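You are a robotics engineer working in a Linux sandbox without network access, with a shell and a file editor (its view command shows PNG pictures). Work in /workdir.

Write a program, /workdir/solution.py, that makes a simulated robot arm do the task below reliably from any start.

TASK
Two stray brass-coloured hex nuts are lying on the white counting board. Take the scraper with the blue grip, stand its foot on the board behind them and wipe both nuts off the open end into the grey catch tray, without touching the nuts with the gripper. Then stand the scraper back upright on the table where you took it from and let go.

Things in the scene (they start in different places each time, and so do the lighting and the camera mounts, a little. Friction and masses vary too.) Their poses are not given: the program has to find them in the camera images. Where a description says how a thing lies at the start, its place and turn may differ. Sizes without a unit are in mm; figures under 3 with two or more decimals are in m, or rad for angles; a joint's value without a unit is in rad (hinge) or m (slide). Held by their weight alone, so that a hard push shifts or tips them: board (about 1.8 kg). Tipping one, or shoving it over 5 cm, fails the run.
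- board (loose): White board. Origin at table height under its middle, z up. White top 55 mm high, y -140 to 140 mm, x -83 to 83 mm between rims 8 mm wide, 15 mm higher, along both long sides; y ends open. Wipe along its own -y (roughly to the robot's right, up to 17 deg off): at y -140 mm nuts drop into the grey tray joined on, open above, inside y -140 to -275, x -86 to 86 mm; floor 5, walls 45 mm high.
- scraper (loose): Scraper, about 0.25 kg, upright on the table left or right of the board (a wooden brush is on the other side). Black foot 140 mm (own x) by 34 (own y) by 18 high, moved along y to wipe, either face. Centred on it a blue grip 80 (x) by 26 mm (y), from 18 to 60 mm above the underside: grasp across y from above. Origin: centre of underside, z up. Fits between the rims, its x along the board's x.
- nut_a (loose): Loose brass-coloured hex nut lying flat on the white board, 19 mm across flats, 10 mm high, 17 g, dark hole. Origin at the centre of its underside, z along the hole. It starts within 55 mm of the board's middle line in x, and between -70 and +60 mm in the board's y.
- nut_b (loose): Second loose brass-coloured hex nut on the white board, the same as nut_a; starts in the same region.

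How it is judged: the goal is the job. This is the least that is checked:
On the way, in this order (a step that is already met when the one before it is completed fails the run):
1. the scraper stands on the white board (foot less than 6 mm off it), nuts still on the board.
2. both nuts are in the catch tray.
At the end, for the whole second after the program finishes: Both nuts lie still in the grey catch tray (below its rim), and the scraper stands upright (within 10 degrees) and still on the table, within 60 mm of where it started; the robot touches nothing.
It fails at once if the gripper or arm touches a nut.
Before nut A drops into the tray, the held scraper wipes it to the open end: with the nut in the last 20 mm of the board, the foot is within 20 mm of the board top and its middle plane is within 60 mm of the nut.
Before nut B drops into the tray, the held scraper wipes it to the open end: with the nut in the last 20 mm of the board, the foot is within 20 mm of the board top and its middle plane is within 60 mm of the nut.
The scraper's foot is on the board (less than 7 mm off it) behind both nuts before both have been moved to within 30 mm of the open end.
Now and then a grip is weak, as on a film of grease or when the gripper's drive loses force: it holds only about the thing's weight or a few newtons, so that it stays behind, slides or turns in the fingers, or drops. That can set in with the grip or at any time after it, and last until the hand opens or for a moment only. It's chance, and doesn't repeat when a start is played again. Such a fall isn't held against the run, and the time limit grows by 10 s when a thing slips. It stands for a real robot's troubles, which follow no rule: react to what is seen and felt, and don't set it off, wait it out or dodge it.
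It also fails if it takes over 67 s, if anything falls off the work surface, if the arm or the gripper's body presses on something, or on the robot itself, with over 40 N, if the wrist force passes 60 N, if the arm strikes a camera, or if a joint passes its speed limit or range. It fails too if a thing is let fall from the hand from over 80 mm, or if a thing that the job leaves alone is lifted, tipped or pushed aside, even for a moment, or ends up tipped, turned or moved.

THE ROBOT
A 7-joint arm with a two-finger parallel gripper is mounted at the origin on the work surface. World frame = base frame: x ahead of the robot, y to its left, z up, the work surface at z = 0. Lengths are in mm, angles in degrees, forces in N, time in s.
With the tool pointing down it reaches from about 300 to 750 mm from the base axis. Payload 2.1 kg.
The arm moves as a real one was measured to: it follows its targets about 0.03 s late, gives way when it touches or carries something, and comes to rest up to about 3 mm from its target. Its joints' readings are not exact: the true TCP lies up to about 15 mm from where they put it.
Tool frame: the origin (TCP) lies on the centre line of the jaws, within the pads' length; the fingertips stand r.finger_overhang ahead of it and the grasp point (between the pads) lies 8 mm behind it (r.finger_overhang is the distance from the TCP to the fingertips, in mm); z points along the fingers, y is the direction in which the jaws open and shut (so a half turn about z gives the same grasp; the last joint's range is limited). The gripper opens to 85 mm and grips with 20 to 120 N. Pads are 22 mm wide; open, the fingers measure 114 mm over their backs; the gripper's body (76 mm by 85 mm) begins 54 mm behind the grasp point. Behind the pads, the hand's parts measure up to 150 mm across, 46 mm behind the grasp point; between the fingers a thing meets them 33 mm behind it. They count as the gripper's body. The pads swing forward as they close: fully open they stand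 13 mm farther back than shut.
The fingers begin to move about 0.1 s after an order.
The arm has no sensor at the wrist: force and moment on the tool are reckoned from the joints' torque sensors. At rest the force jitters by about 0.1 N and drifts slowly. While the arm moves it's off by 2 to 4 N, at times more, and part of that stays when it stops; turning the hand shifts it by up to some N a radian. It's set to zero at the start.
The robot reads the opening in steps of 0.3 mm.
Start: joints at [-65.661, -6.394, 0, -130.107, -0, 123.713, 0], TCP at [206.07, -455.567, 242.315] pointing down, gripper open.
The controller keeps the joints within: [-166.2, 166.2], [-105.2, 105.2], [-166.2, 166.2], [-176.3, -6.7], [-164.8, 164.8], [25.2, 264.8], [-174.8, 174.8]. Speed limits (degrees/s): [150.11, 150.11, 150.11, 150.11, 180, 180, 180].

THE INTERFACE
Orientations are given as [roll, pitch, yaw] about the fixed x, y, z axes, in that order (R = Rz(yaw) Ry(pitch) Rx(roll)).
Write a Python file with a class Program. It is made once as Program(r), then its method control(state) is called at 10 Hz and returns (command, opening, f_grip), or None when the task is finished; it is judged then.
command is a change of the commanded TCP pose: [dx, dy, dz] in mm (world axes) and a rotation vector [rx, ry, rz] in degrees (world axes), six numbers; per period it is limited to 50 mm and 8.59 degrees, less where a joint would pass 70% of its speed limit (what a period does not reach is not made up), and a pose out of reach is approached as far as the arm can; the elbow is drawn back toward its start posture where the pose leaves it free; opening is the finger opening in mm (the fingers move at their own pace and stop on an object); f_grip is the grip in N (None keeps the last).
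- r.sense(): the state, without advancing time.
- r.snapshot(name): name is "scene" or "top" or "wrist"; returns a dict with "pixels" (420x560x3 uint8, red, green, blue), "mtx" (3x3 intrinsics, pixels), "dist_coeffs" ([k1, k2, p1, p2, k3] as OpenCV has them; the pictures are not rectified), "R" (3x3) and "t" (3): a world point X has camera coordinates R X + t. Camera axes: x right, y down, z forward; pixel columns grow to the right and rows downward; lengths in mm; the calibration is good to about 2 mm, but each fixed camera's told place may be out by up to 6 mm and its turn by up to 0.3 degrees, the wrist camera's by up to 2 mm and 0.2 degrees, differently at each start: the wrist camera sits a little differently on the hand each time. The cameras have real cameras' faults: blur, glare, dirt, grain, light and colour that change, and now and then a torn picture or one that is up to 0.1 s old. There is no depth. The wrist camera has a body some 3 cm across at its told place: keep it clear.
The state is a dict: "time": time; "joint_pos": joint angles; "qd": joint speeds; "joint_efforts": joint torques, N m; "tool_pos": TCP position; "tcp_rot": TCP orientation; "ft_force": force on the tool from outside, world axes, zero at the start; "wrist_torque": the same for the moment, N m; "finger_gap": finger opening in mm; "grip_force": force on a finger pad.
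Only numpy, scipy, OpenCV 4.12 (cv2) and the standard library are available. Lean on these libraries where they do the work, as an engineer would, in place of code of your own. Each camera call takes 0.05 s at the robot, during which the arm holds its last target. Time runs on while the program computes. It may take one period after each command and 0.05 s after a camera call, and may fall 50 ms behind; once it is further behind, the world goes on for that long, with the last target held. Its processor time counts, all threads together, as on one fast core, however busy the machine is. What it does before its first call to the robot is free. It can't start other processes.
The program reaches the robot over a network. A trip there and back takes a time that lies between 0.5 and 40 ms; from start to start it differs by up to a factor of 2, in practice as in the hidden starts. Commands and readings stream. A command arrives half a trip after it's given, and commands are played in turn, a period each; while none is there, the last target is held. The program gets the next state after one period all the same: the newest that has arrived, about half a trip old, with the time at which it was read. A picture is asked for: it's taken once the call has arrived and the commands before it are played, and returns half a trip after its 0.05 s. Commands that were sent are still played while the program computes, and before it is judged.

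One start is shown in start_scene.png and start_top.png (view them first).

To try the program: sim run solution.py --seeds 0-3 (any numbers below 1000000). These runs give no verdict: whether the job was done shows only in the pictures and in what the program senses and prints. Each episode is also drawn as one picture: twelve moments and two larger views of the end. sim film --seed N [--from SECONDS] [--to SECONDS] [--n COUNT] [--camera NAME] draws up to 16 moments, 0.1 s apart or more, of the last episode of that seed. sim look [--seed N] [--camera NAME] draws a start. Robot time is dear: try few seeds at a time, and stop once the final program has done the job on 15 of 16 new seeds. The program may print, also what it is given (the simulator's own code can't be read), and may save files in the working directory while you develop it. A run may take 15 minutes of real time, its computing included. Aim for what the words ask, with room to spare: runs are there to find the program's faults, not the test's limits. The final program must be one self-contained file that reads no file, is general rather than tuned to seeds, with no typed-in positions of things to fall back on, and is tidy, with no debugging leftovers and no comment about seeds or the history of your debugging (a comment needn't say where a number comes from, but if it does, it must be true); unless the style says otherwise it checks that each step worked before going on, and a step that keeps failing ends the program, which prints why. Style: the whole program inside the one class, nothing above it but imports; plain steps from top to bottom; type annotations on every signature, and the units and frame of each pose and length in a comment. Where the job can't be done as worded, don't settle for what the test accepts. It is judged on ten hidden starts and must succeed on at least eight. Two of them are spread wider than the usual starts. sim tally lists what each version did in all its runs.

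View /workdir/start_scene.png

View /workdir/start_top.png

```bash
cd /workdir; ls -la; sim --help; sim run --help; sim look --help; sim film --help; nproc; python3 -c "import cv2,scipy;print(cv2.__version__,scipy.__version__)"
```

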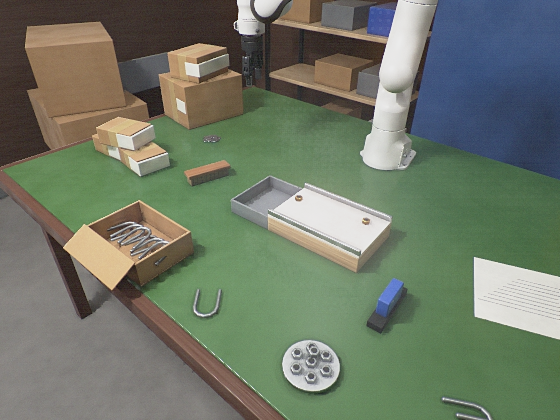

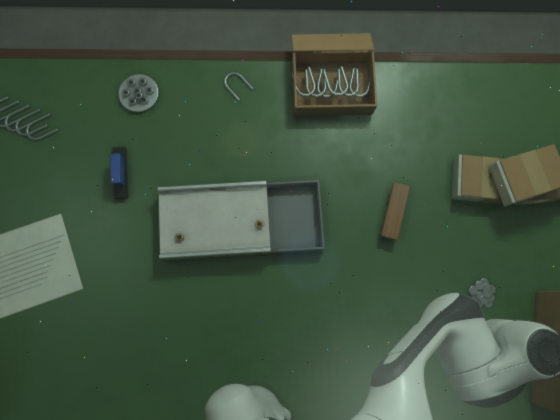

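```text
total 580
drwxr-xr-x  3 agent agent   4096 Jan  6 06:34 .
drwxr-xr-x 23 root  root    4096 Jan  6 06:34 ..
drwxr-xr-x  2 agent agent   4096 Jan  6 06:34 pics
-rw-r--r--  1 agent agent 380114 Jan  1  1970 start_scene.png
-rw-r--r--  1 agent agent 200627 Jan  1  1970 start_top.png
usage: sim [-h] {run,look,film,tally} ...

positional arguments:
  {run,look,film,tally}

options:
  -h, --help            show this help message and exit
usage: sim run [-h] [--seeds SEEDS] [--film] program

positional arguments:
  program

options:
  -h, --help     show this help message and exit
  --seeds SEEDS
  --film
usage: sim look [-h] [--seed SEED] [--camera CAMERA]

options:
  -h, --help       show this help message and exit
  --seed SEED
  --camera CAMERA
usage: sim film [-h] [--seed SEED] [--from START] [--to STOP] [--n N]
                [--camera CAMERA]

options:
  -h, --help       show this help message and exit
  --seed SEED
  --from START
  --to STOP
  --n N
  --camera CAMERA
4
4.12.0 1.16.1
```

```bash
cd /workdir; ls pics; for s in 0 1 2 3; do sim look --seed $s --camera top; done; sim look --seed 0 --camera wrist; sim look --seed 1; ls pics; sim tally
```

```text
picture: /workdir/pics/look_1.png
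picture: /workdir/pics/look_2.png
picture: /workdir/pics/look_3.png
picture: /workdir/pics/look_4.png
picture: /workdir/pics/look_5.png
picture: /workdir/pics/look_6.png
look_1.png
look_2.png
look_3.png
look_4.png
look_5.png
look_6.png
no runs yet
```

```bash
cd /workdir; for s in 4 5 6 7 8 9 10 11; do sim look --seed $s --camera top; done; python3 -c "
import cv2,numpy as np
ims=[cv2.imread(f'pics/look_{i}.png') for i in [1,2,3,4,7,8,9,10,11,12,13,14]]
print([i.shape for i in ims])
cv2.imwrite('m.png',np.vstack([np.hstack(ims[i:i+3]) for i in range(0,12,3)]))"
```

View /workdir/m.png

View /workdir/pics/look_5.png

```text
picture: /workdir/pics/look_7.png
picture: /workdir/pics/look_8.png
picture: /workdir/pics/look_9.png
picture: /workdir/pics/look_10.png
picture: /workdir/pics/look_11.png
picture: /workdir/pics/look_12.png
picture: /workdir/pics/look_13.png
picture: /workdir/pics/look_14.png
[(420, 560, 3), (420, 560, 3), (420, 560, 3), (420, 560, 3), (420, 560, 3), (420, 560, 3), (420, 560, 3), (420, 560, 3), (420, 560, 3), (420, 560, 3), (420, 560, 3), (420, 560, 3)]
```

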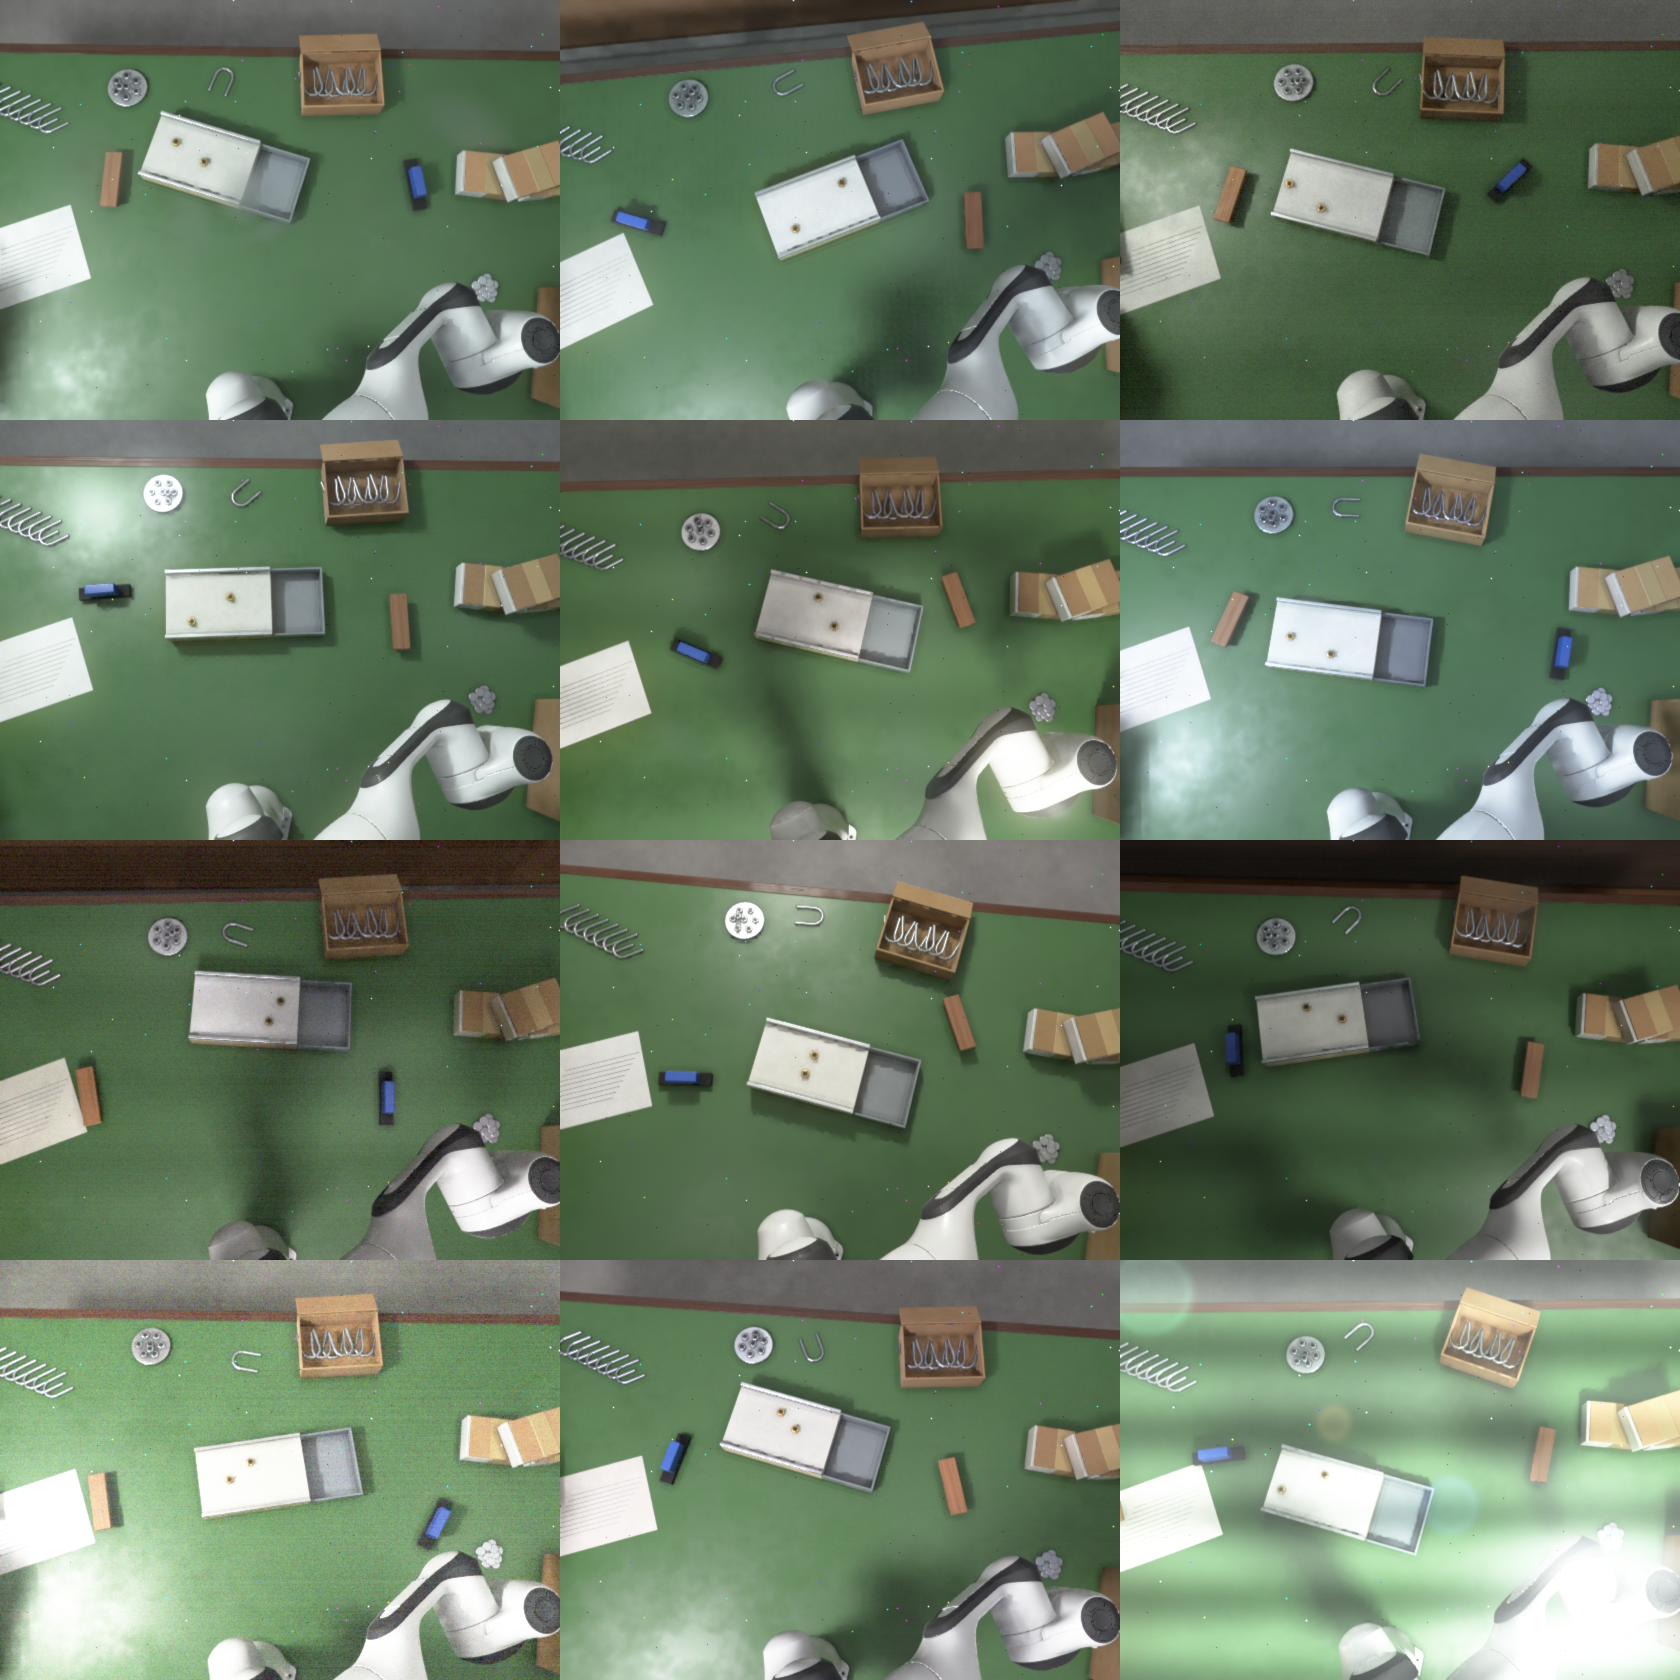

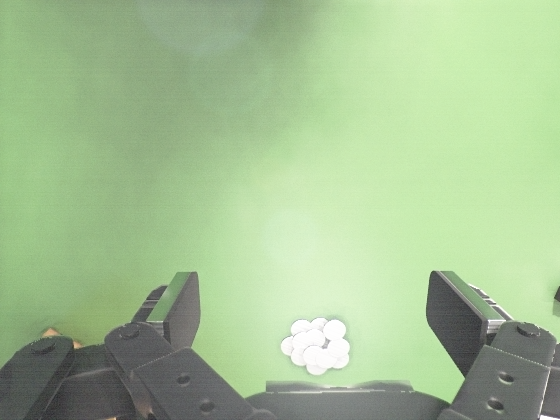

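```bash
cd /workdir; mkdir -p data; cat > probe0.py <<'E'
import pickle, numpy as np, time, os
class Program:
    def __init__(s,r):
        s.r=r
    def control(s,st):
        r=s.r
        d={'st':st,'oh':r.finger_overhang}
        for k in ['top','scene','wrist']:
            d[k]=[r.snapshot(k) for _ in range(3 if k=='top' else 1)]
        n=len([f for f in os.listdir('/workdir/data') if f.startswith('p0_')])
        pickle.dump(d,open(f'/workdir/data/p0_{n}_{os.getpid()}.pkl','wb'))
        np.set_printoptions(precision=3,suppress=True)
        print(n,os.getpid(),r.finger_overhang, [a for a in dir(r) if a[0]!='_'])
        if n==0:
            print(st)
            for k in ['top','scene','wrist']:
                print(k,{a:b for a,b in d[k][0].items() if a!='pixels'})
        return None
E
time sim run probe0.py --seeds 0-11; ls data; sim tally
```

```text
seed 0: ran (1.62 s)
  peaks (forces smoothed over 0.04 s; joint_speed as a share of its limit): {'wrist_N': 0.03, 'joint_speed': 0.0}
  printed:
    0 1612 11.0 ['PlanningError', 'finger_overhang', 'sense', 'snapshot']
    {'time': 0.0, 'joint_pos': array([ -65.661,   -6.404,    0.   , -130.21 ,   -0.004,  123.736,
              0.   ]), 'qd': array([-0.135, -0.05 , -0.119,  0.02 ,  0.059,  0.193,  0.046]), 'joint_efforts': array([ -0.015, -27.356,  -0.095,  23.537,   0.665,   2.573,   0.111]), 'tool_pos': array([ 205.804, -455.004,  241.618]), 'tcp_rot': array([179.997,   0.071, -65.659]), 'ft_force': array([0., 0., 0.]), 'wrist_torque': array([-0.002, -0.001, -0.003]), 'grip_force': 0.0, 'finger_gap': 85.39999999999999}
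    top {'mtx': array([[530.705,   0.   , 275.79 ],
           [  0.   , 530.087, 196.678],
           [  0.   ,   0.   ,   1.   ]]), 'dist_coeffs': array([0., 0., 0., 0., 0.]), 'R': array([[ 0.011, -1.   ,  0.001],
           [-0.981, -0.011, -0.193],
           [ 0.193,  0.001, -0.981]]), 't': array([ -50.677,  528.773, 1351.266])}
    scene {'mtx': array([[400.721,   0.   , 279.5  ],
           [  0.   , 400.721, 209.5  ],
           [  0.   ,   0.   ,   1.   ]]), 'dist_coeffs': array([0., 0., 0., 0., 0.]), 'R': array([[-0.667,  0.745,  0.008],
           [ 0.409,  0.375, -0.832],
           [-0.623, -0.552, -0.555]]), 't': array([ 382.471, -148.862, 1457.674])}
    wrist {'mtx': array([[381.194,   0.   , 281.609],
           [  0.   , 380.713, 210.9  ],
           [  0.   ,   0.   ,   1.   ]]), 'dist_coeffs': array([-0.054,  0.059, -0.001, -0.   , -0.02 ]), 'R': array([[ 0.911,  0.413, -0.   ],
           [ 0.399, -0.88 ,  0.258],
           [ 0.107, -0.235, -0.966]]), 't': array([  10.4  , -515.668,  247.264])}
seed 1: ran (1.61 s)
  peaks (forces smoothed over 0.04 s; joint_speed as a share of its limit): {'wrist_N': 0.03, 'joint_speed': 0.0}
  printed:
    2 1613 11.0 ['PlanningError', 'finger_overhang', 'sense', 'snapshot']
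seed 2: ran (1.62 s)
  peaks (forces smoothed over 0.04 s; joint_speed as a share of its limit): {'wrist_N': 0.03, 'joint_speed': 0.0}
  printed:
    3 1610 11.0 ['PlanningError', 'finger_overhang', 'sense', 'snapshot']
seed 3: ran (1.62 s)
  peaks (forces smoothed over 0.04 s; joint_speed as a share of its limit): {'wrist_N': 0.03, 'joint_speed': 0.0}
  printed:
    1 1611 11.0 ['PlanningError', 'finger_overhang', 'sense', 'snapshot']
seed 4: ran (1.62 s)
  peaks (forces smoothed over 0.04 s; joint_speed as a share of its limit): {'wrist_N': 0.03, 'joint_speed': 0.0}
  printed:
    4 2554 11.0 ['PlanningError', 'finger_overhang', 'sense', 'snapshot']
seed 5: ran (1.61 s)
  peaks (forces smoothed over 0.04 s; joint_speed as a share of its limit): {'wrist_N': 0.03, 'joint_speed': 0.0}
  printed:
    5 2557 11.0 ['PlanningError', 'finger_overhang', 'sense', 'snapshot']
seed 6: ran (1.62 s)
  peaks (forces smoothed over 0.04 s; joint_speed as a share of its limit): {'wrist_N': 0.03, 'joint_speed': 0.0}
  printed:
    7 2560 11.0 ['PlanningError', 'finger_overhang', 'sense', 'snapshot']
seed 7: ran (1.61 s)
  peaks (forces smoothed over 0.04 s; joint_speed as a share of its limit): {'wrist_N': 0.03, 'joint_speed': 0.0}
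  printed:
    6 2563 11.0 ['PlanningError', 'finger_overhang', 'sense', 'snapshot']
seed 8: ran (1.62 s)
  peaks (forces smoothed over 0.04 s; joint_speed as a share of its limit): {'wrist_N': 0.03, 'joint_speed': 0.0}
  printed:
    8 3498 11.0 ['PlanningError', 'finger_overhang', 'sense', 'snapshot']
seed 9: ran (1.62 s)
  peaks (forces smoothed over 0.04 s; joint_speed as a share of its limit): {'wrist_N': 0.03, 'joint_speed': 0.0}
  printed:
    9 3501 11.0 ['PlanningError', 'finger_overhang', 'sense', 'snapshot']
seed 10: ran (1.62 s)
  peaks (forces smoothed over 0.04 s; joint_speed as a share of its limit): {'wrist_N': 0.03, 'joint_speed': 0.0}
  printed:
    10 3504 11.0 ['PlanningError', 'finger_overhang', 'sense', 'snapshot']
seed 11: ran (1.61 s)
  peaks (forces smoothed over 0.04 s; joint_speed as a share of its limit): {'wrist_N': 0.03, 'joint_speed': 0.0}
  printed:
    11 3507 11.0 ['PlanningError', 'finger_overhang', 'sense', 'snapshot']
12 run
p0_0_1612.pkl
p0_10_3504.pkl
p0_11_3507.pkl
p0_1_1611.pkl
p0_2_1613.pkl
p0_3_1610.pkl
p0_4_2554.pkl
p0_5_2557.pkl
p0_6_2563.pkl
p0_7_2560.pkl
p0_8_3498.pkl
p0_9_3501.pkl
version 1, probe0.py: 12 runs, on seeds 0-11; peak wrist force 0 N, highest fall 0 mm, largest shift of a thing to be left alone 0 mm
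The program as it stands hasn't run.

real	0m19.100s
user	0m0.033s
sys	0m0.017s
```

```bash
cd /workdir; cat > a.py <<'E'
import pickle,glob,numpy as np,cv2
from scipy.spatial.transform import Rotation as Ro
np.set_printoptions(precision=3,suppress=True,linewidth=150)
fs=sorted(glob.glob('data/p0_*'),key=lambda f:int(f.split('_')[1]))
ims=[]
for f in fs:
    d=pickle.load(open(f,'rb'))
    st=d['st'];Rt=Ro.from_euler('xyz',st['tcp_rot'],degrees=True).as_matrix()
    w=d['wrist'][0]
    C=-w['R'].T@w['t']
    print(f,'wrist in tool',Rt.T@(C-st['tool_pos']),(w['R']@Rt)[2],'top',-d['top'][0]['R'].T@d['top'][0]['t'],'scene',-d['scene'][0]['R'].T@d['scene'][0]['t'],d['top'][0]['dist_coeffs'])
    ims.append(d['scene'][0]['pixels'][...,::-1])
print(w['R']@Rt)
cv2.imwrite('m.png',np.vstack([np.hstack(ims[i:i+3]) for i in range(0,12,3)]))
E
python3 a.py
```

View /workdir/m.png

```text
data/p0_0_1612.pkl wrist in tool [ -65.234    9.963 -130.37 ] [ 0.259 -0.     0.966] top [ 259.229  -46.023 1427.855] scene [1223.519  575.884  681.628] [0. 0. 0. 0. 0.]
data/p0_1_1611.pkl wrist in tool [ -65.235    9.964 -130.369] [ 0.259 -0.     0.966] top [ 285.313  -57.521 1443.899] scene [1213.047  601.912  676.835] [0. 0. 0. 0. 0.]
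data/p0_2_1613.pkl wrist in tool [ -65.234    9.965 -130.368] [ 0.259 -0.     0.966] top [ 258.589  -25.347 1409.743] scene [1207.67   596.632  682.066] [0. 0. 0. 0. 0.]
data/p0_3_1610.pkl wrist in tool [ -65.236    9.968 -130.365] [ 0.259 -0.     0.966] top [ 256.408  -54.005 1410.989] scene [1196.04   602.122  676.154] [0. 0. 0. 0. 0.]
data/p0_4_2554.pkl wrist in tool [ -65.234    9.966 -130.367] [ 0.259 -0.     0.966] top [ 275.278  -54.522 1433.528] scene [1236.547  592.561  671.123] [0. 0. 0. 0. 0.]
data/p0_5_2557.pkl wrist in tool [ -65.235    9.966 -130.367] [ 0.259 -0.     0.966] top [ 262.428  -46.294 1441.212] scene [1235.692  597.072  678.206] [0. 0. 0. 0. 0.]
data/p0_6_2563.pkl wrist in tool [ -65.233    9.966 -130.367] [ 0.259 -0.     0.966] top [ 243.451  -46.143 1418.217] scene [1198.68   582.335  656.826] [0. 0. 0. 0. 0.]
data/p0_7_2560.pkl wrist in tool [ -65.235    9.964 -130.368] [ 0.259 -0.     0.966] top [ 254.238  -41.395 1407.931] scene [1225.575  603.844  686.59 ] [0. 0. 0. 0. 0.]
data/p0_8_3498.pkl wrist in tool [ -65.237    9.967 -130.364] [ 0.259 -0.     0.966] top [ 258.56   -31.837 1444.097] scene [1222.919  614.906  675.609] [0. 0. 0. 0. 0.]
data/p0_9_3501.pkl wrist in tool [ -65.232    9.968 -130.365] [ 0.259 -0.     0.966] top [ 273.327  -51.144 1426.654] scene [1194.732  595.936  684.922] [0. 0. 0. 0. 0.]
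data/p0_10_3504.pkl wrist in tool [ -65.233    9.964 -130.369] [ 0.259 -0.     0.966] top [ 254.937  -53.049 1430.561] scene [1234.305  589.161  659.141] [0. 0. 0. 0. 0.]
data/p0_11_3507.pkl wrist in tool [ -65.234    9.969 -130.365] [ 0.259 -0.     0.966] top [ 269.941  -44.753 1443.966] scene [1205.409  590.828  689.531] [0. 0. 0. 0. 0.]
[[-0.001 -1.     0.   ]
 [ 0.966 -0.001 -0.259]
 [ 0.259 -0.     0.966]]
```

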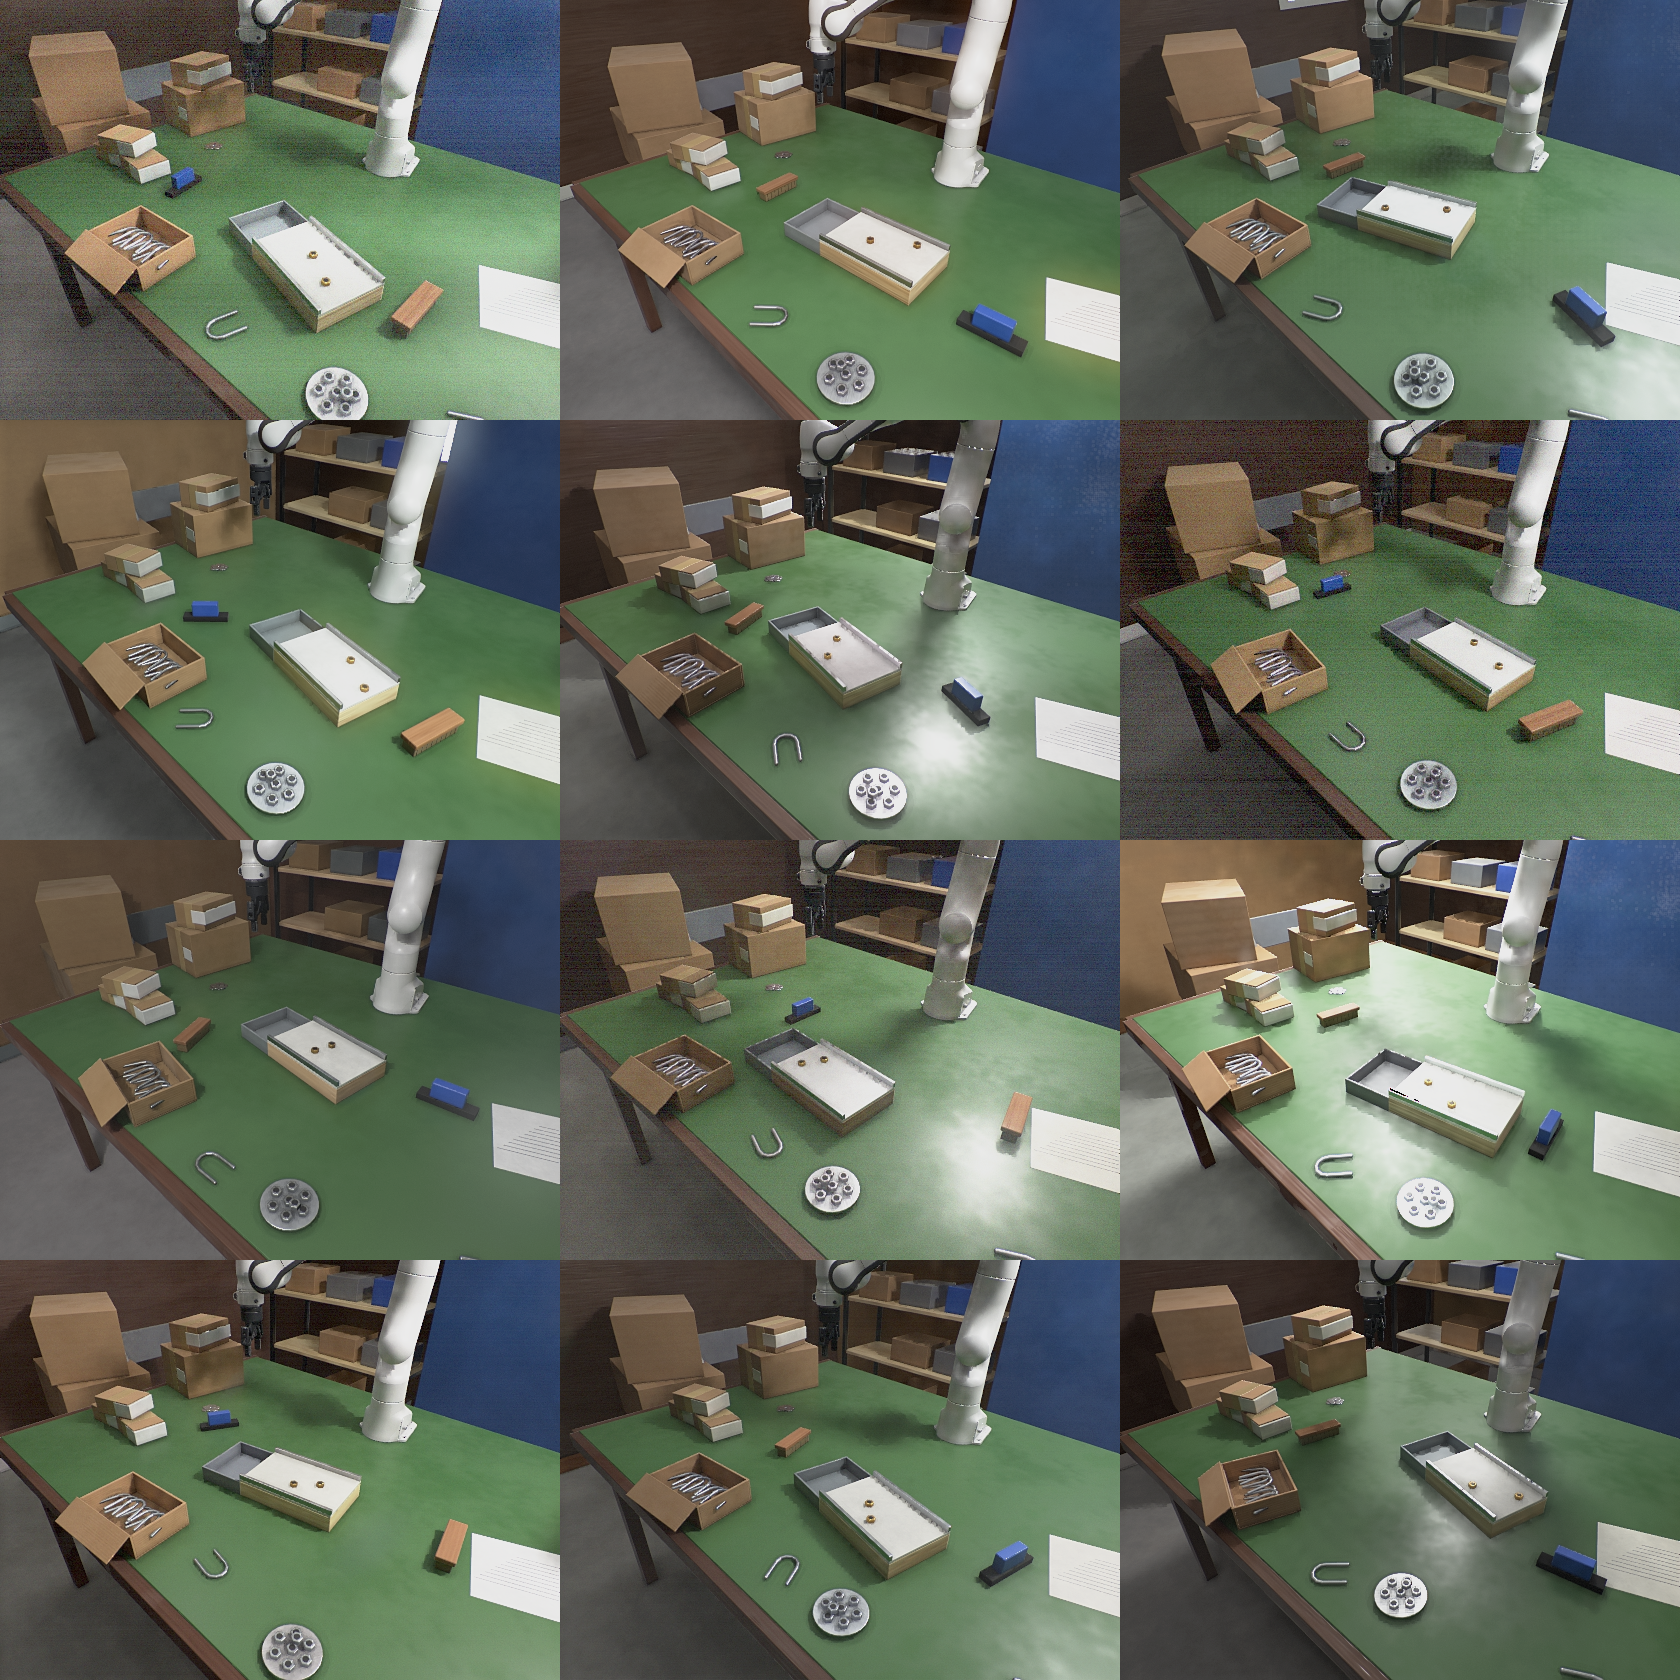

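```bash
cd /workdir; cat > coarse.py <<'E'
import cv2,numpy as np
from scipy.spatial.transform import Rotation as Ro
def project(v,P):
    c=np.asarray(P,float).reshape(-1,3)@v['R'].T+v['t']
    x,y=c[:,0]/c[:,2],c[:,1]/c[:,2]
    return cv2.projectPoints(c,np.zeros(3),np.zeros(3),v['mtx'],v['dist_coeffs'])[0].reshape(-1,2)
def ortho(v,img,xs,ys,z):
    X,Y=np.meshgrid(xs,ys)
    uv=project(v,np.c_[X.ravel(),Y.ravel(),np.full(X.size,z)]).reshape(*X.shape,2).astype(np.float32)
    return cv2.remap(img,uv,None,cv2.INTER_LINEAR,borderMode=cv2.BORDER_REPLICATE)
def board(v):
    im=cv2.GaussianBlur(cv2.medianBlur(v['pixels'],3).astype(np.float32),(0,0),1)
    L=np.log(im+12)
    notgreen=-(L[...,1]-(L[...,0]+L[...,2])/2)
    br=L.mean(2)
    s=5.
    xs=np.arange(150,900,s);ys=np.arange(-550,550,s)
    A=ortho(v,notgreen,xs,ys,58);B=ortho(v,br,xs,ys,58)
    best=[]
    X,Y=np.meshgrid(np.arange(-42,43)*s,np.arange(-66,67)*s)
    for yaw in np.radians(np.arange(-30,31,2)):
        u=X*np.cos(yaw)+Y*np.sin(yaw);w=-X*np.sin(yaw)+Y*np.cos(yaw)
        def rect(hx,y0,y1): return (np.clip((hx-abs(u))/s+.5,0,1)*np.clip(np.minimum(w-y0,y1-w)/s+.5,0,1)).astype(np.float32)
        sc=0
        for img,y0 in((A,-278),(B,-140)):
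            m=(rect(116,y0-25,165)>.5).astype(np.float32)
            sc=sc+np.nan_to_num(cv2.matchTemplate(img,rect(91,y0,140),cv2.TM_CCOEFF_NORMED,mask=m))
        _,mx,_,loc=cv2.minMaxLoc(sc)
        best.append((mx,xs[loc[0]+42],ys[loc[1]+66],yaw))
    return max(best)
def scraper(v):
    im=cv2.GaussianBlur(cv2.medianBlur(v['pixels'],3).astype(np.float32),(0,0),.7)
    L=np.log(im+12)
    b=L[...,2]-np.maximum(L[...,0],L[...,1])
    s=3.
    xs=np.arange(200,850,s);ys=np.arange(-650,650,s)
    A=ortho(v,b,xs,ys,52)
    _,mx,_,loc=cv2.minMaxLoc(cv2.blur(A,(7,7)))
    n,lab=cv2.connectedComponents((A>.5*mx).astype(np.uint8))
    p=np.argwhere(lab==lab[loc[1],loc[0]])
    p=np.c_[xs[p[:,1]],ys[p[:,0]]]
    w,V=np.linalg.eigh(np.cov(p.T))
    return mx,*p.mean(0),np.arctan(V[1,1]/V[0,1]),np.sqrt(12*w)
if __name__=='__main__':
    import glob,pickle,time
    ims=[]
    for f in sorted(glob.glob('data/p0_*'),key=lambda f:int(f.split('_')[1])):
        d=pickle.load(open(f,'rb'));v=d['top'][0]
        t=time.time();b=board(v);s=scraper(v);print(np.round(b,2),np.round(s[:4],2),s[4].round(),time.time()-t)
        im=v['pixels'][...,::-1].copy()
        for (x,y,a),P in((b[1:],[[-91,-140,70],[91,-140,70],[91,140,70],[-91,140,70]]),(s[1:4],[[-40,-13,60],[40,-13,60],[40,13,60],[-40,13,60]])):
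            cv2.polylines(im,[project(v,Ro.from_euler('z',a).apply(P)+[x,y,0]).round().astype(np.int32)],True,(0,0,255))
        ims.append(im[:330])
    cv2.imwrite('m.png',np.vstack([np.hstack(ims[i:i+3]) for i in range(0,12,3)]))
E
python3 coarse.py
```

View /workdir/m.png

```text
[ 1.79e+00  6.30e+02  1.60e+02 -3.10e-01] [ 5.1000e-01  5.7455e+02 -4.1868e+02  1.1000e-01] [38. 84.] 0.45064520835876465
[1.77e+00 5.45e+02 1.05e+02 3.00e-02] [ 3.6000e-01  5.7598e+02  4.1795e+02 -1.5400e+00] [29. 90.] 0.38245701789855957
[1.89e+00 5.10e+02 0.00e+00 2.80e-01] [5.2000e-01 5.2478e+02 4.7708e+02 1.1800e+00] [28. 92.] 0.3869493007659912
[ 1.86e+00  5.30e+02  1.45e+02 -2.40e-01] [ 5.1000e-01  5.7550e+02 -3.2062e+02 -7.8000e-01] [27. 92.] 0.37962818145751953
[ 1.78e+00  5.55e+02  5.00e+00 -2.80e-01] [  0.47 463.54 322.83   1.16] [27. 91.] 0.3914310932159424
[ 1.89e+00  4.70e+02  1.35e+02 -1.40e-01] [ 5.9000e-01  4.2869e+02 -4.9381e+02 -2.4000e-01] [38. 85.] 0.4340934753417969
[ 1.85e+00  4.55e+02  3.50e+01 -1.70e-01] [  0.5  388.92 359.26  -1.52] [28. 89.] 0.5913746356964111
[ 1.79e+00  6.25e+02  2.50e+01 -1.00e-01] [ 4.7000e-01  3.8353e+02 -3.3639e+02 -7.0000e-02] [33. 84.] 0.579193115234375
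[1.82e+00 5.60e+02 1.80e+02 1.70e-01] [4.9000e-01 4.8822e+02 3.8904e+02 1.7000e-01] [35. 85.] 0.6200742721557617
[1.9e+00 5.0e+02 3.0e+01 1.4e-01] [ 4.2000e-01  3.8075e+02 -4.4920e+02 -5.3000e-01] [33. 86.] 0.6079733371734619
[ 1.83e+00  5.95e+02  1.35e+02 -2.10e-01] [ 5.300e-01  4.999e+02  4.181e+02 -2.100e-01] [37. 82.] 0.6083793640136719
[ 1.77e+00  4.15e+02  1.65e+02 -2.80e-01] [ 3.7000e-01  5.1489e+02  4.6132e+02 -1.4700e+00] [32. 85.] 0.5868315696716309
```

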